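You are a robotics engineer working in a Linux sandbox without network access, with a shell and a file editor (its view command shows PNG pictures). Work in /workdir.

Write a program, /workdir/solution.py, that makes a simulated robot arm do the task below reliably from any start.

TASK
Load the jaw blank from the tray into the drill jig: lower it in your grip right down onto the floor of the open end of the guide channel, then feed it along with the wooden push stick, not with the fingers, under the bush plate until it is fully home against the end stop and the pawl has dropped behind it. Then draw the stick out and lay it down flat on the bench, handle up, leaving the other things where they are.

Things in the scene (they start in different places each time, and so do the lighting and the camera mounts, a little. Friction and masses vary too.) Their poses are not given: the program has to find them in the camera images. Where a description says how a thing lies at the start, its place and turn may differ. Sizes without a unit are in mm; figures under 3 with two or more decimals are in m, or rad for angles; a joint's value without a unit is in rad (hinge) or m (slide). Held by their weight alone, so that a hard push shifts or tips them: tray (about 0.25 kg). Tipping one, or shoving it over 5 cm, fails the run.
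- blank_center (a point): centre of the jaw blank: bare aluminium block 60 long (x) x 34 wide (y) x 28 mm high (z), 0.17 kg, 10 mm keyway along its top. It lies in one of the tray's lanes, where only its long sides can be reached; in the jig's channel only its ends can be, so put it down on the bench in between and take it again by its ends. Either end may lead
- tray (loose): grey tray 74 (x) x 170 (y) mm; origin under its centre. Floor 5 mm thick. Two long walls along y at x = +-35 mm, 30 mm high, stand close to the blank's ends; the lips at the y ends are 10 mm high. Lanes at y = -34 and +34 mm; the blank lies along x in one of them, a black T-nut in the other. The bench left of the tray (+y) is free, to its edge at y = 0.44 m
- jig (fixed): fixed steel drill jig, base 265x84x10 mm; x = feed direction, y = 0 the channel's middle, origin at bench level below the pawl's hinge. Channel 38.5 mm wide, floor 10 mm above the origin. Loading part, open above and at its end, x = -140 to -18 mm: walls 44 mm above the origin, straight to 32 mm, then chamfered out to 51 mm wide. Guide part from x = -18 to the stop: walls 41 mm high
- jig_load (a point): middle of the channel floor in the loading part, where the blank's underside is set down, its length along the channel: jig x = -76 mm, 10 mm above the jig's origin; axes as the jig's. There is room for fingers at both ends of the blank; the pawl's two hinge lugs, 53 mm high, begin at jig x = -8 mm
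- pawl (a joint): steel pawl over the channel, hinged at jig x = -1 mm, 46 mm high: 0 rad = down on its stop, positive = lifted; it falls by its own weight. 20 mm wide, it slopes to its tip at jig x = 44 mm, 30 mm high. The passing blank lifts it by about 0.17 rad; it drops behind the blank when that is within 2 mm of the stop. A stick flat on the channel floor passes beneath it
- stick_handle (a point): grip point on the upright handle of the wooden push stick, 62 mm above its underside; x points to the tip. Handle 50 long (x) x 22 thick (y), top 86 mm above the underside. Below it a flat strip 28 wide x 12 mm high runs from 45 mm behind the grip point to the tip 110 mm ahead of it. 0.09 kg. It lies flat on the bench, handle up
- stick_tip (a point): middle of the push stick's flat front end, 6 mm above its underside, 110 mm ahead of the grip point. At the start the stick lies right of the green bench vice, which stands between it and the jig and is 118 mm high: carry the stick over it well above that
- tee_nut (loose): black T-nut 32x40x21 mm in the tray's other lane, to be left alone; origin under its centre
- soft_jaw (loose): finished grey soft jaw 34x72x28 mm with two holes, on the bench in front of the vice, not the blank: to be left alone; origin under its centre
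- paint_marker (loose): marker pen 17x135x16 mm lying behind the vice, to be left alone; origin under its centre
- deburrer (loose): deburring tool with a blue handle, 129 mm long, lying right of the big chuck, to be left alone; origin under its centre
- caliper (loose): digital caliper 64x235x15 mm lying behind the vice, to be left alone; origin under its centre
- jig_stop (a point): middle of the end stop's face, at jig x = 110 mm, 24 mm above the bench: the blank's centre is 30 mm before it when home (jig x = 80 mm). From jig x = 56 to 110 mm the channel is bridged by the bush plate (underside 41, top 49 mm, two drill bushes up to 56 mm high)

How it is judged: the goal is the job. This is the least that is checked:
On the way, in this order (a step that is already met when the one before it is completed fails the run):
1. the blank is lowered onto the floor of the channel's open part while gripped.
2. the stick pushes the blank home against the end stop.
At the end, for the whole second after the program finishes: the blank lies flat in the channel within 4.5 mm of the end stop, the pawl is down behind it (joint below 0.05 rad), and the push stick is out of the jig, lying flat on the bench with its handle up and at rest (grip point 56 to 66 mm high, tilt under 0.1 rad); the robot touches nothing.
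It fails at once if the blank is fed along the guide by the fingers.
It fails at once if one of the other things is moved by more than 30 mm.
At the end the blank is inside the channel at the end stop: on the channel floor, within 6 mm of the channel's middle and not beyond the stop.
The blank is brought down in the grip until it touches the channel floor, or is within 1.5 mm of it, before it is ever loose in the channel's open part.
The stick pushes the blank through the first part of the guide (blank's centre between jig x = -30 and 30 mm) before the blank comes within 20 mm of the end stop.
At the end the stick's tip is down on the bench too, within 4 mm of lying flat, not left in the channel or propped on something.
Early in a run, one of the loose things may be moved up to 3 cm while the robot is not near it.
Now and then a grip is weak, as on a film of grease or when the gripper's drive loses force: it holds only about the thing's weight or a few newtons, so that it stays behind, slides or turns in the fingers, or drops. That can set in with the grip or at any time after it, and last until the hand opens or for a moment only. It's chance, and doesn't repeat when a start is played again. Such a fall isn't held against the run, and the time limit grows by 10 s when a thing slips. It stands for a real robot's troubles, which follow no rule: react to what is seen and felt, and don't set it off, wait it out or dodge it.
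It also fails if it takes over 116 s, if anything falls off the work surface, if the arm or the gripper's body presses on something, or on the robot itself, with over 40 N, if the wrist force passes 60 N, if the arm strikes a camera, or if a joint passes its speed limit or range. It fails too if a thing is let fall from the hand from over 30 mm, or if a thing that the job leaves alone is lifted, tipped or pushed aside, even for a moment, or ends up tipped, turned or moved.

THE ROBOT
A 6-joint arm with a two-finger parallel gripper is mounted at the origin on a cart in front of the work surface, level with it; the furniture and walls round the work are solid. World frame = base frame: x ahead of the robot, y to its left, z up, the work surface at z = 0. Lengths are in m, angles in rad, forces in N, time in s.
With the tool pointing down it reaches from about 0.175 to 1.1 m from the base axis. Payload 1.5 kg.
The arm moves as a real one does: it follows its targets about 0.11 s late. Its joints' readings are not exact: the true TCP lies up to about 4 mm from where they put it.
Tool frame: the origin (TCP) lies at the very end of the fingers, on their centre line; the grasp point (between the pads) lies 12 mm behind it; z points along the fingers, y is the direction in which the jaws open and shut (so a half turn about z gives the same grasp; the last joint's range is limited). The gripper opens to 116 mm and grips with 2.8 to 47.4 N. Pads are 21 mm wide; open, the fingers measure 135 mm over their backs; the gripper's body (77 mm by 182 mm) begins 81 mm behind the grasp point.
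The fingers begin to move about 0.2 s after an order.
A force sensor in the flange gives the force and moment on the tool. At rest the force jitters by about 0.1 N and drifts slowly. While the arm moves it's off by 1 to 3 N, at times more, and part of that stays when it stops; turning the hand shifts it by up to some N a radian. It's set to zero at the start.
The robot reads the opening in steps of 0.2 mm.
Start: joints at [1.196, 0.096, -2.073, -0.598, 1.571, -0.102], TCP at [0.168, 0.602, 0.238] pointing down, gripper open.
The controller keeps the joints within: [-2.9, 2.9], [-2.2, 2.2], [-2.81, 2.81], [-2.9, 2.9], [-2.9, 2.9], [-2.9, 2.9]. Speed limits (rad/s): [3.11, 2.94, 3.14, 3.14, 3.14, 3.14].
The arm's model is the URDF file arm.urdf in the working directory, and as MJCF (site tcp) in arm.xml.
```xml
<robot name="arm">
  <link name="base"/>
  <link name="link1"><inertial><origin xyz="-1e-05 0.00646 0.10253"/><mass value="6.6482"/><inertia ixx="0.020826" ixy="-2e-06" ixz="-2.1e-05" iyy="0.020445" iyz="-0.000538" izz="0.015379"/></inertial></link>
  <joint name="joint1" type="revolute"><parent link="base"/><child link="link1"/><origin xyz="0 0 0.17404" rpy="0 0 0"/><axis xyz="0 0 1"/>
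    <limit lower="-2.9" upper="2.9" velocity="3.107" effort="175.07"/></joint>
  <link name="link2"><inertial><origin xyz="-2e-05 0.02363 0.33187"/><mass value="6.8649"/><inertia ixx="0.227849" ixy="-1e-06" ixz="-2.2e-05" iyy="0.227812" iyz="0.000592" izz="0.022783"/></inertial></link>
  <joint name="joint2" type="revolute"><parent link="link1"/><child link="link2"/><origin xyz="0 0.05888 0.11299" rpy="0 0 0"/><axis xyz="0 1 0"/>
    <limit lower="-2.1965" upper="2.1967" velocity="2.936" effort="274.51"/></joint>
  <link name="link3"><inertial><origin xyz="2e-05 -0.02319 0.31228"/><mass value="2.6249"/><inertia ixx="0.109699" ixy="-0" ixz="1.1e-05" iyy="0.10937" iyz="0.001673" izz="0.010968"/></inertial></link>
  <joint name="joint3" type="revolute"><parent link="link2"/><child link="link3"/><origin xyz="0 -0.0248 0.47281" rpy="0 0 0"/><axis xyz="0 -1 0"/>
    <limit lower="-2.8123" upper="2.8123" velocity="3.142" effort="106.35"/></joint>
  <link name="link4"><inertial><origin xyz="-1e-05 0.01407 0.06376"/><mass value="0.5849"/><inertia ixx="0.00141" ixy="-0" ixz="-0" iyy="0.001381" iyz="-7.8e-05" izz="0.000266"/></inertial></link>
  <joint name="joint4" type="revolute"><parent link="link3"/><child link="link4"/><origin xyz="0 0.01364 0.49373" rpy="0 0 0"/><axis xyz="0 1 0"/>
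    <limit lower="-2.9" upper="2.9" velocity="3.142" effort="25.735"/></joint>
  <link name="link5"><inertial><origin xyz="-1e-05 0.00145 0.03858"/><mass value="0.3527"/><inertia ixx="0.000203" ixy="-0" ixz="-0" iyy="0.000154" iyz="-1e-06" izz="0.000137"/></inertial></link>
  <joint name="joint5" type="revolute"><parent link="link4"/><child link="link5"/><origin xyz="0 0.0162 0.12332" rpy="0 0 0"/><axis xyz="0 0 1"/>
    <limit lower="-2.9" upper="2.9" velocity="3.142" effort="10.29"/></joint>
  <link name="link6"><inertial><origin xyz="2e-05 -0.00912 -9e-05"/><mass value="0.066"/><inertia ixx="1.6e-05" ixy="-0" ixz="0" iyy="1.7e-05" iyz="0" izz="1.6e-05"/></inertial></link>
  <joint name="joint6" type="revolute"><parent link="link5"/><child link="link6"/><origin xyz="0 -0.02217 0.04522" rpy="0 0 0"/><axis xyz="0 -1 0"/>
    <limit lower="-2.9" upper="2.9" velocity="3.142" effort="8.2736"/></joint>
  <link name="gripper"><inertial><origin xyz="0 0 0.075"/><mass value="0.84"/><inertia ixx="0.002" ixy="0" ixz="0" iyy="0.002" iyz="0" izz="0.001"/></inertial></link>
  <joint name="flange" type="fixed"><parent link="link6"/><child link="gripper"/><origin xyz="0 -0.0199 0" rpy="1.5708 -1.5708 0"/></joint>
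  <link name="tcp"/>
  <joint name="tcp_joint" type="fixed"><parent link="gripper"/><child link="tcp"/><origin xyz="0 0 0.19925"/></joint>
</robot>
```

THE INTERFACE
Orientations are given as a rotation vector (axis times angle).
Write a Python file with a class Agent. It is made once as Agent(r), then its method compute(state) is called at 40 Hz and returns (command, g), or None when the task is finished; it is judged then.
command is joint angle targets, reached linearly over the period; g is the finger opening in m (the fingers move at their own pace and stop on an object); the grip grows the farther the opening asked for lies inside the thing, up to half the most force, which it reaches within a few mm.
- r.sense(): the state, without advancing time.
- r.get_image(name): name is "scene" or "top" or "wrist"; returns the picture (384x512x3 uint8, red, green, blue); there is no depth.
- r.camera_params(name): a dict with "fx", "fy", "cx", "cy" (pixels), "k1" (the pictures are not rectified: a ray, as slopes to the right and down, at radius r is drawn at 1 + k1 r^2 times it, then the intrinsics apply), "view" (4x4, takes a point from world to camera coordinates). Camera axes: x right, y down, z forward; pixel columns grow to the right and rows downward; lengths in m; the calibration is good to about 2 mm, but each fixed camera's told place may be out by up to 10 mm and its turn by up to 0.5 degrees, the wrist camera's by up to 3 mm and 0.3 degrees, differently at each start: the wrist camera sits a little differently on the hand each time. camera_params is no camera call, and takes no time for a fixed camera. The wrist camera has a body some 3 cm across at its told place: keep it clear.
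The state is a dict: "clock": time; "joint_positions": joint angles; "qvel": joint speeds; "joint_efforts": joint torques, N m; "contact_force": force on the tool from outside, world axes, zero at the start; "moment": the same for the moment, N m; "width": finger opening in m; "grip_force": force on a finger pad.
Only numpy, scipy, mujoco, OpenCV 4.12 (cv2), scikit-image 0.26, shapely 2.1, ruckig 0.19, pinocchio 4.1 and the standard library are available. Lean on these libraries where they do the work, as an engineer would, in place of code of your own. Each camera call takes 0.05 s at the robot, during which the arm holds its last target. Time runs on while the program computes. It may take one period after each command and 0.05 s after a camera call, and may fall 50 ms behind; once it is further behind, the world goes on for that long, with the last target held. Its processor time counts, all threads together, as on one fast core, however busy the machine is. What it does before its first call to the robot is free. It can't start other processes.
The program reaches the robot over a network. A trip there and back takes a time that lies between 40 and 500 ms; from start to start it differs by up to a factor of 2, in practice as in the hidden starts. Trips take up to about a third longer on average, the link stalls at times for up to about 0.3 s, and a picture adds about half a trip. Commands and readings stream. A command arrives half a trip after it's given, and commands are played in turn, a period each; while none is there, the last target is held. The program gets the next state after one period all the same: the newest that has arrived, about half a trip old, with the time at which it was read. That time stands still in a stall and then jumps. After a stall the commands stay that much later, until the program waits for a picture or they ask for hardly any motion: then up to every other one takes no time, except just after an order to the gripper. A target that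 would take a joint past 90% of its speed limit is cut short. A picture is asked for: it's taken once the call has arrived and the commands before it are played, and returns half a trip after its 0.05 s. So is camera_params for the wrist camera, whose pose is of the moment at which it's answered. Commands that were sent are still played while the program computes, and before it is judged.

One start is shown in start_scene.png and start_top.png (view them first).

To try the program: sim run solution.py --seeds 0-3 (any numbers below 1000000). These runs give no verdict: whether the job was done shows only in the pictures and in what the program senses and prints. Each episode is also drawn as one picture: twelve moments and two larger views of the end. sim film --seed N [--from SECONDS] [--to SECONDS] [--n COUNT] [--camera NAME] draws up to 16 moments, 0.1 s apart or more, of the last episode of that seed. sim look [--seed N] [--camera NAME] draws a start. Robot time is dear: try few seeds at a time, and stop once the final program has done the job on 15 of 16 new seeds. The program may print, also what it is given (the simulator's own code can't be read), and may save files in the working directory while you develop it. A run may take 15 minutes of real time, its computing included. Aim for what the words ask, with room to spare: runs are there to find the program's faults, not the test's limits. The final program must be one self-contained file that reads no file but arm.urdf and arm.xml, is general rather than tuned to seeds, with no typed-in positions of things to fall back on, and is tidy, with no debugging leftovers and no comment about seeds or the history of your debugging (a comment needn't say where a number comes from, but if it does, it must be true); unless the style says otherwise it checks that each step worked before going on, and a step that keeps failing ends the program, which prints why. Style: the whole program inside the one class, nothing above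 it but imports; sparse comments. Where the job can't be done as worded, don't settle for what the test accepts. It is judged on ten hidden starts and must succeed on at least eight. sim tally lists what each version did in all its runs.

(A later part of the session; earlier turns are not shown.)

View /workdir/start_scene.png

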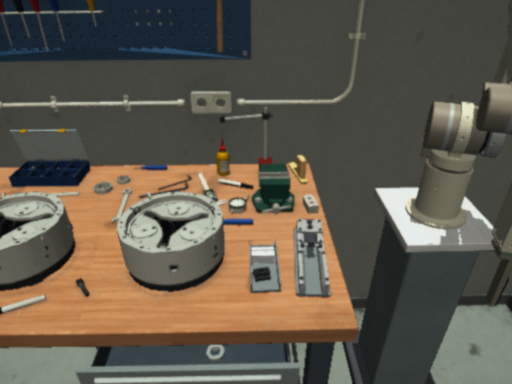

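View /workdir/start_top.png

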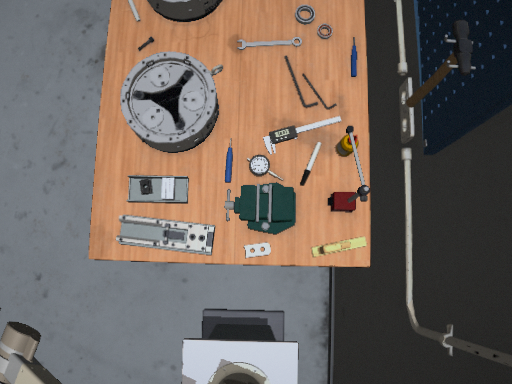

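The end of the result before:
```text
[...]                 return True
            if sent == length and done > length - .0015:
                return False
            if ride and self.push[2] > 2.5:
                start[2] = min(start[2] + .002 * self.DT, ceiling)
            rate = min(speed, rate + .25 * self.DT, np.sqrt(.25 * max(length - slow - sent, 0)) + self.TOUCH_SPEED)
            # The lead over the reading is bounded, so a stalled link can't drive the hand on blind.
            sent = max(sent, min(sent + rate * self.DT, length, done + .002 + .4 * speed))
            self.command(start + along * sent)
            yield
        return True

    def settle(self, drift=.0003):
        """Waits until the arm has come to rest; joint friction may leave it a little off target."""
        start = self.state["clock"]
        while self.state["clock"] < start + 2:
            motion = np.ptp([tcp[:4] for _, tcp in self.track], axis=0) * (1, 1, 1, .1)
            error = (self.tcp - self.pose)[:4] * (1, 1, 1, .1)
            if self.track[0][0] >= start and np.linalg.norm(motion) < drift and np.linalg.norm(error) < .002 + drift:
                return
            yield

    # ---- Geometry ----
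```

```bash
cd /workdir && cp solution.py dev/noted.py && wc solution.py && cat -n solution.py | sed -n 1,520p
```

```bash
cd /workdir && cat -n solution.py | sed -n 521,1200p
```

```text
  831  4776 42769 solution.py
     1	from collections import deque
     2	from types import SimpleNamespace
     3	
     4	import cv2
     5	import mujoco
     6	import numpy as np
     7	import ruckig
     8	import shapely
     9	from scipy.ndimage import map_coordinates
    10	from scipy.optimize import least_squares
    11	from scipy.spatial.transform import Rotation
    12	
    13	
    14	class Agent:
    15	    """Loads the blank into the jig and feeds it home with the push stick.
    16	
    17	    Poses are (x, y, z, yaw, pitch, roll). A thing's origin is on its underside, the stick's below
    18	    its grip point. The hand points down at zero pitch, and its yaw is the side its camera is on.
    19	    """
    20	
    21	    DT = .025
    22	    TRIES = 4
    23	    OPEN = .116
    24	    FIRM = 12.0  # least grip force, N
    25	    TOUCH_SPEED = .004
    26	    FLAT_FIT = .8  # least share of the blank's outline that must match
    27	
    28	    BLANK = (.030, .017, .028)  # half length, half width, height
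    29	    BLANK_GRIP_Z = .009
    30	    STICK_TIP = .110
    31	    STICK_MIDDLE = .0325
    32	    # The TCP's x and z on the handle and the hand's lean, best first: upright above the centre of mass.
    33	    STICK_GRIPS = ((.012, .049, 0), (.012, .049, .15), (.012, .050, .3), (.002, .052, .3),
    34	                   (.002, .054, .45), (-.008, .056, .5), (-.008, .058, .62))
    35	    CHUCK_RADIUS = .131
    36	    TRAY_FLOOR = .005
    37	    JIG_FLOOR = .010
    38	    LOAD_X = -.076
    39	    HOME_REAR_X = .050
    40	    CLEAR_OF_PAWL_X = -.035
    41	    OVER_TRAY, OVER_JIG, OVER_VICE = .042, .064, .165
    42	
    43	    # Screw sockets and bush bores in the jig's frame: x, y, z, radius.
    44	    MARKS = 1e-3 * np.array(
    45	        [(x, side * y, z, 2.1) for side in (1, -1) for x, y, z in
    46	         ((-126, 30.2, 48), (-31, 30.2, 48), (19, 27, 45.5), (61, 28, 53.5), (102, 28, 53.5))]
    47	        + [(70, 0, 56, 4), (95, 0, 56, 4)])
    48	
    49	    PAWL = np.array([(x, y, z + dz) for x, z in ((.008, -.003), (.046, -.015))  # from its hinge
    50	                     for y in (-.010, .010) for dz in (-.002, .003)])
    51	
    52	    class Fault(Exception):
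    53	        pass
    54	
    55	    def __init__(self, r):
    56	        cv2.setNumThreads(1)
    57	        self.r = r
    58	        self.model = mujoco.MjModel.from_xml_path("arm.xml")
    59	        self.data = mujoco.MjData(self.model)
    60	        self.otg, self.plan = ruckig.Ruckig(6, self.DT), ruckig.InputParameter(6)
    61	        self.plan.synchronization = ruckig.Synchronization.Phase
    62	        self.stick_bodies = [self.box(-.045, self.STICK_TIP, -.014, .014, 0, .012),
    63	                             self.box(-.024, .024, -.010, .010, .012, .084)]
    64	        self.tray_bodies = [self.box(-.037, .037, -.085, .085, 0, .010)] + [
    65	            self.box(x - .002, x + .002, -.085, .085, 0, .030) for x in (-.035, .035)]
    66	        self.forces, self.track = deque(maxlen=6), deque(maxlen=7)
    67	        self.opening, self.closed_on, self.held = self.OPEN, None, None
    68	        self.parking, self.stick_carried, self.pushed = None, False, False
    69	        self.pose = np.zeros(6)
    70	        self.read(r.sense())
    71	        self.q, self.pose = np.array(self.state["joint_positions"]), self.level(self.tcp)
    72	        self.lens = {name: r.camera_params(name) for name in ("top", "wrist")}
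    73	        self.mount = np.linalg.inv(self.lens["wrist"]["view"] @ self.fk(self.q))
    74	        self.steps = self.job()
    75	
    76	    def compute(self, state):
    77	        self.read(state)
    78	        try:
    79	            if self.held and state["width"] < self.closed_on - .004:
    80	                lost, self.held = self.held, None
    81	                self.steps.throw(self.Fault(f"the {lost} slipped out of the fingers"))
    82	            else:
    83	                next(self.steps)
    84	        except StopIteration:
    85	            return None
    86	        except self.Fault as fault:
    87	            print(f"Stopped: {fault}")
    88	            return None
    89	        return self.q, self.opening
    90	
    91	    def note(self, *a):
    92	        pass
    93	
    94	    # ---- The job ----
    95	
    96	    def job(self):
    97	        yield from self.retry("survey the bench", self.survey)
    98	        yield from self.retry("measure the jig", self.measure_jig)
    99	        yield from self.retry("measure the tray", self.measure_tray)
   100	        yield from self.retry("load the blank", self.load_blank)
   101	        yield from self.retry("feed the blank and lay the stick down", self.feed_blank)
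   102	        yield from self.check_home()
   103	        print("Done: the blank is home, the pawl is down and the stick lies on the bench")
   104	
   105	    def retry(self, what, step):
   106	        for _ in range(self.TRIES):
   107	            try:
   108	                return (yield from step())
   109	            except self.Fault as fault:
   110	                reason = fault
   111	                print(f"At {self.state['clock']:.0f} s, failed to {what}: {reason}")
   112	            yield from self.brake()
   113	            if self.held:
   114	                raise self.Fault(f"cannot {what}, with the hand still full: {reason}")
   115	            if self.closed_on:
   116	                yield from self.release()
   117	        raise self.Fault(f"cannot {what}: {reason}")
   118	
   119	    def survey(self):
   120	        shot, rim = (yield from self.look("top")), self.rim
   121	        circle = np.array([(np.cos(a), np.sin(a)) for a in np.arange(0, 2 * np.pi, .2)])
   122	        patterns = {
   123	            "jig": (.035, [(-shot.wood, rim(-.1325, .1325, -.042, .042, .008, .020))]),
   124	            "tray": (.020, [(-shot.wood, rim(-.037, .037, -.085, .085, .008, .020)),
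   125	                            (shot.light, rim(-.030, .030, .017, .051, .007, .015)),
   126	                            (-shot.light, rim(-.016, .016, -.054, -.014, .008, .015))]),
   127	            "stick": (.010, [(shot.yellow, rim(-.0775, .0775, -.014, .014, .008, .015))]),
   128	            "dial stand": (.040, [(shot.red, rim(-.027, .027, -.032, .032, .010, .015))]),
   129	            "chuck": (.060, [(-shot.wood, np.stack([r * circle for r in (.125, .155)], axis=1))])}
   130	        found, bench = [], np.array([.6, 0, 0, 0, 0, 0])
   131	        for name, (height, probes) in patterns.items():
   132	            pose, _ = self.search(shot, probes, height, bench, (.3, .45), .006, np.pi, .09)
   133	            pose, score = self.search(shot, probes, height, pose, (.012, .012), .002, .12, .02)
   134	            self.note(name, pose, score)
   135	            if score < .35:
   136	                raise self.Fault(f"the {name} does not show in the top picture")
   137	            found.append(pose)
   138	        jig, self.tray, stick, self.stand, chuck = found
   139	        drum = np.array([(x, y, z) for x, y in self.CHUCK_RADIUS * circle for z in (0, .125)])
   140	        self.chuck, share = self.fit_outline(shot, -shot.wood, [drum], chuck, (0, 1))
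   141	        self.note("drum", self.chuck, share)
   142	        either_way = [self.match_screws(shot, self.at(jig, turn=turn), .02) for turn in (0, np.pi)]
   143	        self.note("way", None, abs(either_way[0][1] - either_way[1][1]))
   144	        self.jig = max(either_way, key=lambda match: match[1])[0]
   145	        self.stick = self.at(self.aligned(stick, self.jig[3]), -self.STICK_MIDDLE)
   146	
   147	    def measure_jig(self):
   148	        """Two views a quarter turn apart give the jig's pose and the wrist camera's true mount."""
   149	        views, rough = [], self.jig
   150	        for x, y, turn in ((-.100, 0, np.pi), (-.010, .045, np.pi / 2)):
   151	            yield from self.move(self.camera_over(self.at(self.jig, x, y, .125, turn)))
   152	            shot = yield from self.look()
   153	            self.jig, _ = self.match_screws(shot, self.jig, .04)
   154	            views.append((shot, *self.find_marks(shot)))
   155	        self.calibrate(views)
   156	        for pose in (self.tray, self.stick, self.stand, self.chuck):
   157	            pose[:2] += (self.jig - rough)[:2]
   158	
   159	    def measure_tray(self):
   160	        """One view shows the tray, the blank in it and the free bench to its left."""
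   161	        view = self.at(self.aligned(self.tray, self.pose[3]), .08, .08, .20)
   162	        yield from self.move(self.camera_over(view))
   163	        shot = self.overview = yield from self.look()
   164	        pose, _ = self.search(shot, [(-shot.wood, self.rim(-.037, .037, -.085, .085, .006, .010))],
   165	                              .02, self.tray, (.06, .06), .002, .3, .03)
   166	        pose, share = self.fit_outline(shot, -shot.wood, self.tray_bodies, pose)
   167	        self.note("tray", pose, share)
   168	        if share < .5:
   169	            raise self.Fault("the tray does not show")
   170	        self.tray = self.blank = pose
   171	        self.spot_blank(shot, .05)
   172	
   173	    def load_blank(self):
   174	        yield from self.find_blank()
   175	        if self.blank_fit < self.FLAT_FIT or not self.room_for_fingers(by_ends=True):
   176	            yield from self.pick_blank(by_ends=not self.room_for_fingers(by_ends=False))
   177	            yield from self.rest_blank()
   178	            yield from self.find_blank()
   179	            if self.blank_fit < self.FLAT_FIT:
   180	                raise self.Fault("the blank does not lie flat on the bench")
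   181	        yield from self.pick_blank(by_ends=True)
   182	        yield from self.insert_blank()
   183	        yield from self.find_blank()
   184	        x, y, z, yaw = self.relative(self.jig, self.blank)[:4]
   185	        self.note("in jig", x, y, z, yaw)
   186	        if self.blank_fit < .5 or abs(x - self.LOAD_X) > .015 or abs(y) > .005 or abs(np.sin(yaw)) > .1:
   187	            raise self.Fault("the blank does not lie in the channel")
   188	
   189	    def feed_blank(self):
   190	        yield from self.find_stick()
   191	        if not (self.pushed and self.stick_is_parked()):
   192	            yield from self.pick_stick()
   193	            if not self.pushed:
   194	                yield from self.push_home()
   195	            yield from self.draw_stick_out()
   196	            yield from self.park_stick()
   197	            yield from self.find_stick()
   198	            if not self.stick_is_parked():
   199	                raise self.Fault("the stick does not lie flat on the bench")
   200	
   201	    # ---- The blank ----
   202	
   203	    def find_blank(self):
   204	        for _ in range(2):
   205	            view = self.aligned(np.r_[self.blank[:2], .12, self.blank[3:]], self.jig[3] + np.pi / 2, np.pi / 2)
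   206	            yield from self.carry(self.camera_over(self.at(view, .025)), view[2])
   207	            shot = yield from self.look()
   208	            self.refit_jig(shot)
   209	            self.spot_blank(shot, .08)
   210	            if np.hypot(*(self.blank - view)[:2]) < .02:
   211	                break
   212	
   213	    def room_for_fingers(self, by_ends):
   214	        half = self.BLANK[0 if by_ends else 1] + .018
   215	        fingers = self.box(-half, half, -.011, .011, 0, 0)
   216	        fingers = self.footprint(self.at(self.blank, turn=0 if by_ends else np.pi / 2), fingers)
   217	        walls = [self.footprint(self.tray, wall) for wall in self.tray_bodies[1:]]
   218	        walls += [self.footprint(self.jig, self.box(-.140, .125, y - .007, y + .007, 0, 0)) for y in (-.028, .028)]
   219	        return self.blank[2] > .025 or not shapely.intersects(fingers, walls).any()
   220	
   221	    def pick_blank(self, by_ends):
   222	        speed = .05 if self.blank_fit >= self.FLAT_FIT else .01
   223	        if not self.room_for_fingers(by_ends):
   224	            raise self.Fault("there is no room for the fingers round the blank")
   225	        floor = self.blank[2]
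   226	        grip = self.at(self.blank, z=self.BLANK_GRIP_Z, turn=np.pi / 2 * by_ends)
   227	        grip = self.aligned(grip, self.jig[3] + np.pi / 2)
   228	        grips = [grip + (0, 0, .01 * abs(lean), 0, lean, 0) for lean in ((0,) if by_ends else (0, -.2, -.4))]
   229	        grip = grips[self.first_with_room(grips)]
   230	        yield from self.grasp("blank", grip, 2 * self.BLANK[0 if by_ends else 1], .030, speed)
   231	        self.grip_z = self.tcp[2] - floor
   232	        lifted = self.at(grip, z=.012)
   233	        if floor == self.TRAY_FLOOR and not by_ends:
   234	            off_centre = np.clip(self.relative(self.tray, grip)[0], -.003, .003)
   235	            lifted += self.at(self.tray, -off_centre) - self.tray
   236	        yield from self.move(lifted)
   237	        yield from self.settle(.002)
   238	        if self.state["grip_force"] < self.FIRM:
   239	            yield from self.set_down(grip)
   240	            raise self.Fault("the grip on the blank went weak")
   241	
   242	    def rest_blank(self):
   243	        yaw = self.nearest(self.tray[3], self.pose[3], np.pi / 2)
   244	        spot = self.free_spot(.015, [yaw], .050, self.at(self.jig, self.LOAD_X, .13))
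   245	        self.note("rest", spot)
   246	        spot[4] = self.pose[4]
   247	        height = max(self.OVER_TRAY + self.grip_z, self.pose[2])
   248	        yield from self.carry(self.at(spot, z=height), height)
   249	        yield from self.set_down(self.at(spot, z=self.grip_z))
   250	
   251	    def insert_blank(self):
   252	        load = self.wrapped(self.at(self.jig, self.LOAD_X, 0, self.grip_z, np.pi / 2))
   253	        height = max(self.OVER_JIG + self.grip_z, self.pose[2])
   254	        yield from self.carry(self.at(load, z=.050), height)
   255	        for _ in range(self.TRIES):
   256	            yield from self.settle()
   257	            yield from self.creep(self.at(load, z=self.JIG_FLOOR - .004), .016, 3.5, .008)
   258	            underside = self.tcp[2] - self.grip_z
   259	            sideways = self.push[:2] @ (np.cos(load[3]), np.sin(load[3]))
   260	            self.note("floor", underside, sideways)
   261	            if underside < self.JIG_FLOOR + .003:
   262	                return (yield from self.release())
   263	            if abs(sideways) < .5 * self.push[2]:
   264	                break
   265	            # A chamfer or a wall pushes towards the channel's middle.
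   266	            load = self.at(load, np.copysign(.002, sideways))
   267	            yield from self.move(self.at(load, z=underside + .006))
   268	        yield from self.rise(height + .015)
   269	        yield from self.rest_blank()
   270	        raise self.Fault("the blank did not go down to the channel floor")
   271	
   272	    # ---- The stick ----
   273	
   274	    def find_stick(self):
   275	        for _ in range(2):
   276	            guess = self.level(self.stick)
   277	            view = self.camera_over(self.at(guess, -.105, -.065, .21 - guess[2], np.pi))
   278	            yield from self.rise(.12)
   279	            self.opening = self.OPEN
   280	            yield from self.carry(view, self.OVER_VICE)
   281	            self.spot_stick((yield from self.look()))
   282	            moved = self.relative(guess, self.stick)
   283	            if np.hypot(*moved[:2]) < .05 and np.cos(moved[3]) > .9:
   284	                break
   285	
   286	    def stick_is_parked(self):
   287	        if self.parking is None:
   288	            return False
   289	        x, y, z, yaw, pitch, _ = self.relative(self.parking, self.stick)
   290	        return np.hypot(x, y) < .015 and np.cos(yaw) > .98 and abs(z) < .004 and abs(pitch) < .05
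   291	
   292	    def pick_stick(self):
   293	        grips = [np.r_[self.place(self.stick, (x, 0, z)), self.stick[3] + np.pi, lean - self.stick[4], 0]
   294	                 for x, z, lean in self.STICK_GRIPS]
   295	        choice = self.first_with_room(grips)
   296	        grip, (self.grip_x, height, self.lean) = grips[choice], self.STICK_GRIPS[choice]
   297	        on_bench = self.stick_is_parked() or not self.stick_carried
   298	        yield from self.grasp("stick", grip, .022, .050, .05)
   299	        self.grip_z = height + self.tcp[2] - grip[2]
   300	        if not self.tip_in_guide():
   301	            lift = .010 + .1 * abs(grip[4] - self.lean)
   302	            yield from self.move(np.r_[grip[:2], grip[2] + lift, grip[3], self.lean, 0])
   303	            if not (yield from self.stick_sits_true(check_rear=False)):  # the vice may hide it
   304	                yield from (self.set_down(grip) if on_bench else self.park_stick())
   305	                raise self.Fault("the stick does not sit true in the fingers")
   306	        self.stick_carried = True
   307	
   308	    def hand_for(self, stick):
   309	        return self.wrapped(self.at(stick, self.grip_x, 0, self.grip_z, np.pi) + (0, 0, 0, 0, self.lean, 0))
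   310	
   311	    def held_stick(self):
   312	        return self.at(self.level(self.tcp), self.grip_x, 0, -self.grip_z, -np.pi)
   313	
   314	    def tip_at(self, x, z):
   315	        """The hand pose that has the stick's tip at this jig x and its underside at this height."""
   316	        return self.hand_for(self.at(self.jig, x - self.STICK_TIP, 0, z))
   317	
   318	    def tip(self):
   319	        return self.relative(self.jig, self.at(self.held_stick(), self.STICK_TIP))
   320	
   321	    def tip_in_guide(self):
   322	        x, y, z = self.tip()[:3]
   323	        return self.CLEAR_OF_PAWL_X - .008 < x < .110 and abs(y) < .015 and z < .025
   324	
   325	    def stick_sits_true(self, check_rear=True):
   326	        """Whether the grip is firm and both ends of the stick's outline are where the hand should have them."""
   327	        shot = yield from self.look()
   328	        stick = self.held_stick()
   329	        fronts = self.at(stick, self.STICK_TIP, .004, .012), self.at(stick, .0235, .004, .084)
   330	        front = max(fronts, key=lambda pose: self.project(shot, pose[:3])[1])
   331	        edges = [self.edge_contrast(shot, -shot.yellow, front, .004, .0025)]
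   332	        if check_rear:
   333	            edges.append(self.edge_contrast(shot, shot.yellow, self.at(stick, -.045), .010, .0025))
   334	        return min(edges) > .3 and self.state["grip_force"] > self.FIRM
   335	
   336	    def push_home(self):
   337	        z = self.JIG_FLOOR + .002
   338	        if not self.tip_in_guide():
   339	            start = self.relative(self.jig, self.blank)[0] - self.BLANK[0] - .008
   340	            if self.tip()[0] > .110:
   341	                yield from self.carry(self.tip_at(.110, self.OVER_VICE), self.OVER_VICE + self.grip_z, .09)
   342	            yield from self.carry(self.tip_at(start, self.OVER_JIG), self.OVER_JIG + self.grip_z)
   343	            if not (yield from self.stick_sits_true()):
   344	                yield from self.park_stick()
   345	                raise self.Fault("the stick slipped on the way to the jig")
   346	            touched = yield from self.creep(self.tip_at(start, z), .035, 4, .004)
   347	            if touched and self.tip()[2] > z + .003:
   348	                yield from self.park_stick()
   349	                raise self.Fault("the stick did not go down into the channel")
   350	        else:
   351	            yield from self.move(self.tip_at(self.tip()[0], z))
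   352	        yield from self.settle()
   353	        end = self.tip_at(self.HOME_REAR_X + .005, self.pose[2] - self.grip_z)
   354	        stopped = yield from self.creep(end, .045, 6, .010, ride=True)
   355	        reached = self.tip()[0]
   356	        self.note("home", stopped, reached, self.pose[2] - self.grip_z)
   357	        self.pushed = stopped and reached > self.HOME_REAR_X - .003
   358	        if not self.pushed:
   359	            yield from self.leave_stick()
   360	            raise self.Fault("the blank jammed" if stopped else "the end stop was not felt")
   361	
   362	    def draw_stick_out(self):
   363	        if not self.tip_in_guide():
   364	            return
   365	        z = max(self.pose[2] - self.grip_z, self.JIG_FLOOR + .002)
   366	        yield from self.move(self.tip_at(self.tip()[0] - .004, z))
   367	        yield from self.settle()
   368	        snagged = yield from self.creep(self.tip_at(self.CLEAR_OF_PAWL_X, z), .06, 6, ride=True)
   369	        if snagged or not (yield from self.stick_sits_true()):
   370	            yield from self.leave_stick()
   371	            raise self.Fault("the stick did not come back with the hand")
   372	
   373	    def leave_stick(self):
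   374	        """Lets go of the stick in the channel if it will lie there, else on the bench."""
   375	        if not self.tip_in_guide():
   376	            return (yield from self.park_stick())
   377	        yield from self.move(self.tip_at(self.tip()[0] - .002, self.JIG_FLOOR + .001))
   378	        yield from self.release()
   379	
   380	    def park_stick(self):
   381	        spot = self.free_spot(.070, (0, -.15, -.3), .045, self.at(self.jig, self.LOAD_X, .13))
   382	        self.note("spot", spot)
   383	        self.parking = self.at(spot, -self.STICK_MIDDLE)
   384	        grip = self.hand_for(self.parking)
   385	        height = (self.OVER_VICE if self.tip()[0] > .110 else self.OVER_JIG) + self.grip_z
   386	        yield from self.carry(self.at(grip, z=.030), height)
   387	        yield from self.set_down(grip)
   388	
   389	    def check_home(self):
   390	        """Looks for the blank's rear edge and for the pawl, from a second side if need be."""
   391	        for y, turn in ((-.070, 1.25 * np.pi), (.070, np.pi / 2)):
   392	            yield from self.carry(self.camera_over(self.at(self.jig, self.HOME_REAR_X, y, .13, turn)), .15)
   393	            shot = yield from self.look()
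   394	            self.refit_jig(shot)
   395	            rear = self.at(self.jig, self.HOME_REAR_X, np.copysign(.013, y), self.JIG_FLOOR + self.BLANK[2])
   396	            home = self.edge_contrast(shot, shot.light, rear, .002, .0015) > .35
   397	            hinge = self.at(self.jig, -.001, 0, .046)
   398	            pawl, share = self.fit_outline(shot, -shot.light, [self.PAWL], hinge, (4,), (6, 3))
   399	            self.note("pawl", pawl[4], share)
   400	            if home and share > .3 and pawl[4] > -.08:
   401	                return
   402	        raise self.Fault("the pawl does not show to be down" if home else "the blank does not show at the end stop")
   403	
   404	    # ---- Handling ----
   405	
   406	    def first_with_room(self, grips):
   407	        """The first hand pose whose body is well clear of the chuck and of the dial stand's post and arms."""
   408	        tall = shapely.union(shapely.Point(self.chuck[:2]).buffer(self.CHUCK_RADIUS + .004),
   409	                             shapely.LineString(self.stand[:2] + ((-.020, 0), (0, 0), (.150, .025))).buffer(.004))
   410	        body = self.box(-.0385, .0385, -.091, .091, .093, .2)
   411	        room = [self.footprint(grip, body).distance(tall) for grip in grips]
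   412	        self.note("lean", np.array(room))
   413	        if max(room) < .003:
   414	            raise self.Fault("there is no room for the gripper's body")
   415	        return np.argmax(np.minimum(room, .014))
   416	
   417	    def grasp(self, thing, grip, size, clearance, speed):
   418	        self.opening = size + .018
   419	        yield from self.carry(self.at(grip, z=clearance), self.pose[2])
   420	        yield from self.settle()
   421	        if (yield from self.creep(grip, speed, 6)):
   422	            raise self.Fault(f"the fingers met something on the way down to the {thing}")
   423	        yield from self.settle()
   424	        self.opening, self.closed_on = size - .008, size
   425	        yield from self.wait_for_fingers()
   426	        width, force = self.state["width"], self.state["grip_force"]
   427	        self.note("grip", width, force)
   428	        if abs(width - size) > .003 or force < self.FIRM:
   429	            raise self.Fault(f"poor grip on the {thing}: {width * 1e3:.0f} mm wide with {force:.0f} N")
   430	        self.held = thing
   431	
   432	    def set_down(self, grip):
   433	        """Lowers what is held until it is felt to touch, or a little past where it should, and lets go."""
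   434	        yield from self.settle(.002)
   435	        yield from self.creep(self.at(grip, z=-.004), .025, 3.5, .008)
   436	        yield from self.release()
   437	
   438	    def release(self):
   439	        self.opening, self.closed_on, self.held = self.closed_on + .016, None, None
   440	        yield from self.wait_for_fingers()
   441	
   442	    def wait_for_fingers(self):
   443	        start, widths = self.state["clock"], deque(maxlen=5)
   444	        while (waited := self.state["clock"] - start) < 2.5:
   445	            widths.append(self.state["width"])
   446	            gripping = widths[-1] > self.opening and self.state["grip_force"] > 1
   447	            there = abs(widths[-1] - self.opening) < .001 or gripping
   448	            if waited > .4 and there and np.ptp(widths) < .0003:
   449	                return
   450	            yield
   451	
   452	    # ---- Motion ----
   453	
   454	    def read(self, state):
   455	        self.state = state
   456	        hand = self.fk(state["joint_positions"])
   457	        angles = Rotation.from_matrix(hand[:3, :3] * (1, -1, -1)).as_euler("ZYX")
   458	        self.tcp = self.aligned(np.r_[hand[:3, 3], angles], self.pose[3], 2 * np.pi)
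   459	        if not self.track or state["clock"] > self.track[-1][0]:
   460	            self.track.append((state["clock"], self.tcp))
   461	            self.forces.append(np.array(state["contact_force"]))
   462	        if self.held == "blank":
   463	            self.blank = self.level(self.tcp)
   464	        elif self.held == "stick":
   465	            self.stick = self.held_stick()
   466	
   467	    def fk(self, q):
   468	        self.data.qpos[:] = q
   469	        mujoco.mj_kinematics(self.model, self.data)
   470	        site, frame = self.data.site("tcp"), np.eye(4)
   471	        frame[:3, :3], frame[:3, 3] = site.xmat.reshape(3, 3), site.xpos
   472	        return frame
   473	
   474	    def command(self, pose):
   475	        goal = Rotation.from_euler("ZYX", pose[3:]).as_matrix() * (1, -1, -1)
   476	        q, jac = self.q.copy(), np.zeros((6, 6))
   477	        for _ in range(3):
   478	            hand = self.fk(q)
   479	            mujoco.mj_comPos(self.model, self.data)
   480	            mujoco.mj_jacSite(self.model, self.data, jac[:3], jac[3:], self.model.site("tcp").id)
   481	            turn = Rotation.from_matrix(goal @ hand[:3, :3].T).as_rotvec()
   482	            q += np.linalg.solve(jac, np.r_[pose[:3] - hand[:3, 3], turn])
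   483	        if np.any(np.abs(q) > self.model.jnt_range[:, 1] - .02):
   484	            raise self.Fault("the pose is out of reach")
   485	        self.q, self.pose = q, np.array(pose)
   486	
   487	    def move(self, goal, blend=0.0):
   488	        """Straight move; with blend, the next move takes over that far before the goal."""
   489	        plan, out, goal = self.plan, ruckig.OutputParameter(6), self.wrapped(goal)
   490	        plan.max_velocity = [.35] * 3 + [1.6] * 3
   491	        plan.max_acceleration = [.5 if self.held else .8] * 3 + [4.] * 3
   492	        plan.max_jerk = [4.] * 3 + [25.] * 3
   493	        plan.current_position, plan.target_position = self.pose, goal
   494	        while not blend or np.linalg.norm((goal - self.pose) * (1, 1, 1, .1, .1, .1)) > blend:
   495	            result = self.otg.update(plan, out)
   496	            out.pass_to_input(plan)
   497	            self.command(np.array(out.new_position))
   498	            yield
   499	            if result != ruckig.Result.Working:
   500	                break
   501	
   502	    def brake(self):
   503	        speed = np.array(self.plan.current_velocity)
   504	        if np.abs(speed).max() > 1e-6:
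   505	            yield from self.move(self.pose + np.r_[speed[:2] * .2, max(speed[2], 0) * .2, speed[3:] * .2])
   506	        else:
   507	            self.command(np.r_[self.tcp[:3], self.pose[3:]])
   508	            yield
   509	
   510	    def rise(self, height):
   511	        if self.pose[2] < height:
   512	            yield from self.move(np.r_[self.pose[:2], height, self.pose[3:]], .003)
   513	
   514	    def carry(self, goal, height, blend=0.0):
   515	        """Up to the height, across, and down to the goal."""
   516	        yield from self.rise(height)
   517	        if goal[2] < height:
   518	            yield from self.move(np.r_[goal[:2], height, goal[3:]], .003)
   519	        yield from self.move(goal, blend)
   520
```

```text
   521	    def creep(self, goal, speed, limit, slow=0.0, ride=False):
   522	        """Guarded straight move, at touching speed for the last slow metres.
   523	
   524	        With ride, the hand gives way upwards. Returns True if a force against the move ended it."""
   525	        start, zero = self.pose.copy(), np.mean(self.forces, axis=0)
   526	        length = np.linalg.norm((goal - start)[:3]) + 1e-9
   527	        along, sent, rate = (self.wrapped(goal) - start) / length, 0.0, 0.0
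   528	        ceiling, deadline = start[2] + .004, self.state["clock"] + 3 * length / speed + 5
   529	        while self.state["clock"] < deadline:
   530	            done = (self.tcp - start)[:3] @ along[:3]
   531	            self.push = np.mean(list(self.forces)[-3:], axis=0) - zero
   532	            if -self.push @ along[:3] > limit:
   533	                self.command(start + along * done)
   534	                self.note("contact", self.push, sent - done)
   535	                return True
   536	            if sent == length and done > length - .0015:
   537	                return False
   538	            if ride and self.push[2] > 2.5:
   539	                start[2] = min(start[2] + .002 * self.DT, ceiling)
   540	            rate = min(speed, rate + .25 * self.DT, np.sqrt(.25 * max(length - slow - sent, 0)) + self.TOUCH_SPEED)
   541	            # The lead over the reading is bounded, so a stalled link can't drive the hand on blind.
   542	            sent = max(sent, min(sent + rate * self.DT, length, done + .002 + .4 * speed))
   543	            self.command(start + along * sent)
   544	            yield
   545	        return True
   546	
   547	    def settle(self, drift=.0003):
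   548	        """Waits until the arm has come to rest; joint friction may leave it a little off target."""
   549	        start = self.state["clock"]
   550	        while self.state["clock"] < start + 2:
   551	            motion = np.ptp([tcp[:4] for _, tcp in self.track], axis=0) * (1, 1, 1, .1)
   552	            error = (self.tcp - self.pose)[:4] * (1, 1, 1, .1)
   553	            if self.track[0][0] >= start and np.linalg.norm(motion) < drift and np.linalg.norm(error) < .002 + drift:
   554	                return
   555	            yield
   556	
   557	    # ---- Geometry ----
   558	
   559	    @staticmethod
   560	    def at(pose, x=0.0, y=0.0, z=0.0, turn=0.0):
   561	        c, s = np.cos(pose[3]), np.sin(pose[3])
   562	        return pose + (c * x - s * y, s * x + c * y, z, turn, 0, 0)
   563	
   564	    @staticmethod
   565	    def relative(frame, pose):
   566	        offset = pose - frame
   567	        return np.r_[Rotation.from_euler("z", -frame[3]).apply(offset[:3]), offset[3:]]
   568	
   569	    @staticmethod
   570	    def level(pose):
   571	        return pose * (1, 1, 1, 1, 0, 0)
   572	
   573	    @staticmethod
   574	    def nearest(yaw, other, period):
   575	        return yaw + period * np.round((other - yaw) / period)
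   576	
   577	    def aligned(self, pose, yaw, period=np.pi):
   578	        return np.r_[pose[:3], self.nearest(pose[3], yaw, period), pose[4:]]
   579	
   580	    def wrapped(self, pose):
   581	        """The same hand pose, with the yaw that is within the last joint's range."""
   582	        return self.aligned(pose, np.arctan2(pose[1], pose[0]) - .08, 2 * np.pi)
   583	
   584	    def camera_over(self, pose):
   585	        return self.at(pose, -self.mount[0, 3], self.mount[1, 3])
   586	
   587	    @staticmethod
   588	    def place(pose, points):
   589	        return Rotation.from_euler("ZYX", pose[3:]).apply(points) + pose[:3]
   590	
   591	    @staticmethod
   592	    def box(x0, x1, y0, y1, z0, z1):
   593	        return np.array([(x, y, z) for x in (x0, x1) for y in (y0, y1) for z in (z0, z1)])
   594	
   595	    def footprint(self, pose, body):
   596	        return shapely.multipoints(self.place(pose, body)[:, :2]).convex_hull
   597	
   598	    # ---- Vision ----
   599	
   600	    def look(self, name="wrist"):
   601	        yield from self.settle()
   602	        image = self.r.get_image(name)
   603	        self.read(self.r.sense())
   604	        return self.develop(name, image, self.fk(self.state["joint_positions"]))
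   605	
   606	    def develop(self, name, image, hand):
   607	        """Undistorts a picture and splits it into channels that shadows affect little."""
   608	        lens = self.lens[name]
   609	        raw = np.array([[lens["fx"], 0, lens["cx"]], [0, lens["fy"], lens["cy"]], [0, 0, 1]])
   610	        matrix = raw @ np.diag([.95, .95, 1])
   611	        maps = cv2.initUndistortRectifyMap(raw, np.array([lens["k1"], 0, 0, 0]), None, matrix,
   612	                                           image.shape[1::-1], cv2.CV_32FC1)
   613	        image = cv2.remap(image.astype(np.float32), *maps, cv2.INTER_LINEAR, borderMode=cv2.BORDER_REPLICATE)
   614	        red, green, blue = cv2.split(np.log(cv2.GaussianBlur(image, (0, 0), .6) + 8))
   615	        warm, gold = red - green, green - blue
   616	        bench = (warm > .12) & (gold > .1)
   617	        warm0, gold0 = (np.median(c[bench]) if bench.sum() > 500 else .22 for c in (warm, gold))
   618	        wood = np.clip(2 * np.minimum(warm / warm0, gold / gold0) - .6, 0, 1)
   619	        view, vivid = (lens["view"], .14) if name == "top" else (np.linalg.inv(hand @ self.mount), .10)
   620	        yellow = np.minimum.reduce([(gold - warm - gold0 + warm0) / vivid, 2 * gold / gold0 - .7, warm / .1 + 2])
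   621	        return SimpleNamespace(matrix=matrix, view=view, hand=hand, wood=wood, yellow=np.clip(yellow, 0, 1),
   622	                               red=np.clip((warm - gold) / .4, 0, 1), light=blue / .2, metal=blue / .15 - 2 * wood)
   623	
   624	    @staticmethod
   625	    def project(shot, points):
   626	        rays = (points @ shot.view[:3, :3].T + shot.view[:3, 3]) @ shot.matrix.T
   627	        return rays[..., :2] / rays[..., 2:]
   628	
   629	    @staticmethod
   630	    def flatten(shot, channel, centre, half, step, border=cv2.BORDER_REPLICATE):
   631	        """The channel on a level plane round centre: rows run along y, columns along x."""
   632	        grid = np.array([[step, 0, centre[0] - half[0] * step], [0, step, centre[1] - half[1] * step],
   633	                         [0, 0, centre[2]], [0, 0, 1]])
   634	        return cv2.warpPerspective(channel, shot.matrix @ shot.view[:3] @ grid,
   635	                                   (2 * int(half[0]) + 1, 2 * int(half[1]) + 1),
   636	                                   flags=cv2.INTER_LINEAR | cv2.WARP_INVERSE_MAP, borderMode=border)
   637	
   638	    @staticmethod
   639	    def rim(x0, x1, y0, y1, gap, pitch):
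   640	        """Pairs of points just inside and just outside a rectangle's border."""
   641	        def spread(a, b):
   642	            count = max(1, round((b - a) / pitch))
   643	            return a + (np.arange(count) + .5) * (b - a) / count
   644	        return np.array([((x, y + d), (x, y - d)) for x in spread(x0, x1) for y, d in ((y0, gap), (y1, -gap))]
   645	                        + [((x + d, y), (x - d, y)) for y in spread(y0, y1) for x, d in ((x0, gap), (x1, -gap))])
   646	
   647	    def search(self, shot, probes, height, guess, reach, step, turn, turn_step):
   648	        """The level pose at which most probe pairs, at that height, are higher inside than outside."""
   649	        nx, ny = np.round(np.divide(reach, step)).astype(int)
   650	        pad = int(max(np.linalg.norm(pairs, axis=2).max() for _, pairs in probes) / step) + 2
   651	        centre = self.at(guess, z=height)
   652	        planes = [self.flatten(shot, channel, centre, (nx + pad, ny + pad), step) for channel, _ in probes]
   653	        best = None, -np.inf
   654	        for yaw in guess[3] + np.arange(-turn, turn + 1e-9, turn_step):
   655	            spin = np.array([[np.cos(yaw), np.sin(yaw)], [-np.sin(yaw), np.cos(yaw)]]) / step
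   656	            score = np.zeros((2 * ny + 1, 2 * nx + 1), np.float32)
   657	            rows, cols = score.shape
   658	            for plane, (_, pairs) in zip(planes, probes):
   659	                for (u, v), (p, q) in (np.round(pairs @ spin).astype(int) + pad).tolist():
   660	                    score += np.tanh(1.5 * (plane[v:v + rows, u:u + cols] - plane[q:q + rows, p:p + cols]))
   661	            _, top, _, (u, v) = cv2.minMaxLoc(score)
   662	            if top > best[1]:
   663	                best = np.r_[guess[:3] + ((u - nx) * step, (v - ny) * step, 0), yaw, 0, 0], top
   664	        return best[0], best[1] / sum(len(pairs) for _, pairs in probes)
   665	
   666	    def fit_outline(self, shot, channel, bodies, pose, free=(0, 1, 3), spans=(12, 6, 3)):
   667	        """Fits the free coordinates of a pose to the edges round a union of convex bodies.
   668	
   669	        Returns the pose and the share of its outline that lies on an edge."""
   670	        pose, free = np.array(pose, float), list(free)
   671	
   672	        def outline(values):
   673	            trial = pose.copy()
   674	            trial[free] = values
   675	            return shapely.union_all([shapely.convex_hull(shapely.multipoints(
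   676	                self.project(shot, self.place(trial, body)))) for body in bodies])
   677	
   678	        def residual(values):
   679	            shape = outline(values)
   680	            side = np.where(shapely.contains_xy(shape, *edges.T), -1, 1)
   681	            return side * shapely.distance(shape.exterior, shapely.points(edges))
   682	
   683	        for span in spans:
   684	            ring = shapely.orient_polygons(outline(pose[free])).exterior
   685	            stations = np.linspace(1, ring.length - 1, 90)
   686	            before, points, after = (shapely.get_coordinates(shapely.line_interpolate_point(ring, stations + d))
   687	                                     for d in (-1, 0, 1))
   688	            normals = (after - before)[:, ::-1] * (.5, -.5)
   689	            offsets = np.arange(-span, span + .1, .25)
   690	            rays = points[:, None] + offsets[:, None] * normals[:, None]
   691	            sample = lambda d: map_coordinates(channel, (rays + d * normals[:, None]).T[::-1], order=1, cval=np.nan).T
   692	            drop = np.nan_to_num(sample(-1.2) - sample(1.2))
   693	            peak = np.argmax(np.minimum(drop, 1) - .04 * np.abs(offsets), axis=1)
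   694	            weight = np.clip(drop, 0, None) ** 2 * (np.abs(offsets - offsets[peak, None]) < 2.1)
   695	            strong = drop[np.arange(len(peak)), peak] > .3
   696	            if strong.sum() < 20:
   697	                return pose, 0.0
   698	            shift = (weight @ offsets)[strong] / weight.sum(axis=1)[strong]
   699	            edges = points[strong] + shift[:, None] * normals[strong]
   700	            fit = least_squares(residual, pose[free], loss="cauchy", f_scale=span / 5, max_nfev=8,
   701	                                x_scale=np.array([1, 1, 3, 20, 20, 20])[free] * 1e-3, xtol=1e-5, ftol=1e-3)
   702	            pose[free] = fit.x
   703	        return pose, np.sum(np.abs(fit.fun) < 1.5) / len(stations)
   704	
   705	    def edge_contrast(self, shot, channel, pose, half_width, slack):
   706	        """How much the channel rises along the pose's x axis, at best within slack of the pose."""
   707	        xs, ys = np.linspace(-slack, slack, 11), np.linspace(-half_width, half_width, 7)
   708	        points = np.array([(x + d, y, 0) for d in (-.0012, .0012) for x in xs for y in ys])
   709	        pixels = self.project(shot, self.place(pose, points))
   710	        before, after = map_coordinates(channel, pixels.T[::-1], order=1).reshape(2, len(xs), len(ys))
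   711	        rise = np.median(after - before, axis=1)
   712	        self.note("edge", xs[rise.argmax()], rise.max())
   713	        return rise.max()
   714	
   715	    def match_screws(self, shot, guess, reach):
   716	        pairs = np.array([((x, y), (x + d * (2 * r + .004), y)) for x, y, _, r in self.MARKS for d in (-1, 1)]
   717	                         + [((x, y), (x, y - np.copysign(2 * r + .002, y))) for x, y, _, r in self.MARKS])
   718	        return self.search(shot, [(-shot.light / 3, pairs)], .05, guess, (reach, reach), .001, .08, .01)
   719	
   720	    def find_marks(self, shot):
   721	        """The jig's marks that show clearly, and their pixels."""
   722	        marks, pixels, step = [], [], .00025
   723	        for mark, centre in zip(self.MARKS, self.place(self.jig, self.MARKS[:, :3])):
   724	            pixel = self.project(shot, centre)
   725	            if np.any(pixel < 10) or np.any(pixel > np.array(shot.light.shape[::-1]) - 10):
   726	                continue
   727	            size, slack = int(1.75 * mark[3] / step), 18
   728	            radius = np.hypot(*np.mgrid[-size:size + 1, -size:size + 1]).astype(np.float32) * step
   729	            patch = self.flatten(shot, shot.light, centre, (size + slack, size + slack), step)
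   730	            match = cv2.matchTemplate(patch, np.clip((radius - mark[3]) / .001, -.5, .5).astype(np.float32),
   731	                                      cv2.TM_CCOEFF_NORMED, mask=(radius < size * step).astype(np.float32))
   732	            _, score, _, where = cv2.minMaxLoc(np.nan_to_num(match, posinf=0))
   733	            if score > .8:
   734	                marks.append(mark[:3])
   735	                pixels.append(self.project(shot, centre + np.r_[(np.array(where) - slack) * step, 0]))
   736	        return np.array(marks), np.array(pixels)
   737	
   738	    def calibrate(self, views):
   739	        if min(len(marks) for _, marks, _ in views) < 5:
   740	            raise self.Fault("too few of the jig's screws are visible")
   741	
   742	        def unpack(v):
   743	            nudge = np.eye(4)
   744	            nudge[:3, 3], nudge[:3, :3] = v[3:6], Rotation.from_rotvec(v[6:]).as_matrix()
   745	            return self.jig + (v[0], v[1], 0, v[2], 0, 0), self.mount @ nudge
   746	
   747	        def residual(v):
   748	            jig, mount = unpack(v)
   749	            errors = [v[3:] / (.01, .01, .02, .015, .015, .015)]
   750	            for shot, marks, pixels in views:
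   751	                shot.view = np.linalg.inv(shot.hand @ mount)
   752	                errors.append((self.project(shot, self.place(jig, marks)) - pixels).ravel())
   753	            return np.concatenate(errors)
   754	
   755	        fit = least_squares(residual, np.zeros(9), loss="soft_l1", f_scale=.4, x_scale=1e-3)
   756	        self.note("calibrate", fit.x * 1e3, np.median(np.abs(fit.fun)), [len(v[1]) for v in views])
   757	        if np.median(np.abs(fit.fun)) > 1:
   758	            raise self.Fault("the two views of the jig disagree")
   759	        self.jig, self.mount = unpack(fit.x)
   760	
   761	    def refit_jig(self, shot):
   762	        marks, pixels = self.find_marks(shot)
   763	        if len(marks) >= 3:
   764	            moved = lambda v: self.at(self.jig, v[0], v[1])
   765	            fit = least_squares(lambda v: (self.project(shot, self.place(moved(v), marks)) - pixels).ravel(),
   766	                                np.zeros(2), loss="soft_l1", f_scale=.4, x_scale=1e-3)
   767	            self.note("refit", fit.x * 1e3, np.abs(fit.fun).max(), len(marks))
   768	            self.jig = moved(fit.x)
   769	
   770	    def support(self, pose):
   771	        """The height of what is known to lie under this place."""
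   772	        x, y = self.relative(self.jig, pose)[:2]
   773	        if -.140 < x < .125 and abs(y) < .036:
   774	            return self.JIG_FLOOR if abs(y) < .010 and abs(np.sin(pose[3] - self.jig[3])) < .2 else .044
   775	        x, y = self.relative(self.tray, pose)[:2]
   776	        return self.TRAY_FLOOR if abs(x) < .037 and abs(y) < .085 else 0.0
   777	
   778	    def spot_blank(self, shot, reach):
   779	        """Finds the blank's top face; blank_fit is low if it lies askew."""
   780	        x, y, z = self.BLANK
   781	        pose, score = self.search(shot, [(shot.metal, self.rim(-x, x, -y, y, .003, .006))], z,
   782	                                  np.r_[self.blank[:2], .005, self.blank[3:]], (reach, reach), .0015, np.pi / 2, .05)
   783	        if score < .6:
   784	            raise self.Fault("the blank does not show")
   785	        pose[2] = self.support(pose)
   786	        top_face = self.box(-x, x, -y, y, z, z)
   787	        self.blank, self.blank_fit = self.fit_outline(shot, shot.metal, [top_face], pose, spans=(5, 3))
   788	        self.note("blank", self.blank, score, self.blank_fit)
   789	
   790	    def spot_stick(self, shot):
   791	        guess = self.at(self.level(self.stick), self.STICK_MIDDLE, 0, -self.stick[2])
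   792	        middle, score = self.search(shot, [(shot.yellow, self.rim(-.0775, .0775, -.014, .014, .006, .012))],
   793	                                    .01, guess, (.15, .15), .003, np.pi / 2, .05)
   794	        if score < .25:
   795	            raise self.Fault("the stick does not show")
   796	        middle[2] = self.support(middle)
   797	        starts = [self.at(self.at(middle, turn=turn), -self.STICK_MIDDLE) for turn in (0, np.pi)]
   798	        self.stick, share = max((self.fit_outline(shot, shot.yellow, self.stick_bodies, start) for start in starts),
   799	                                key=lambda fit: fit[1])
   800	        self.note("stick", score, self.stick, share)
   801	        if share < .8:
   802	            propped, better = self.fit_outline(shot, shot.yellow, self.stick_bodies, self.stick, (0, 1, 2, 3, 4))
   803	            self.note("propped", propped, better)
   804	            if better > share + .1:
   805	                self.stick, share = propped, better
   806	        if share < .62:
   807	            self.stick = starts[0]
   808	            raise self.Fault("the stick does not show with its handle up")
   809	
   810	    def free_spot(self, half_length, yaws, room, near):
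   811	        """A pose on bare bench, close to near, with room all round a line of that half length."""
   812	        step, half = .003, 90
   813	        wood = self.flatten(self.overview, self.overview.wood, (*near[:2], 0), (half, half), step, cv2.BORDER_CONSTANT)
   814	        bare = (cv2.medianBlur(wood, 3) > .5).astype(np.uint8)
   815	        clearance = cv2.distanceTransform(bare, cv2.DIST_L2, cv2.DIST_MASK_PRECISE) * step
   816	        rows, cols = np.indices(bare.shape)
   817	        xs, ys = near[0] + (cols - half) * step, near[1] + (rows - half) * step
   818	        # The gripper's body reaches some 80 mm farther than the fingers and would meet the chuck.
   819	        headroom = np.hypot(xs - self.chuck[0], ys - self.chuck[1]) - self.CHUCK_RADIUS - .080
   820	        options = []
   821	        for yaw in yaws:
   822	            least = np.min([map_coordinates(clearance, (rows + d * np.sin(yaw), cols + d * np.cos(yaw)), order=0)
   823	                            for d in np.linspace(-half_length, half_length, 9) / step] + [headroom], axis=0)
   824	            merit = np.minimum(least, room) - .1 * np.hypot(xs - near[0], ys - near[1])
   825	            _, top, _, (u, v) = cv2.minMaxLoc(merit)
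   826	            options.append((top, least[v, u], (xs[v, u], ys[v, u], 0, yaw, 0, 0)))
   827	        _, least, pose = max(options)
   828	        self.note("room", least)
   829	        if least < .026:
   830	            raise self.Fault("there is no free place on the bench")
   831	        return np.array(pose)
```

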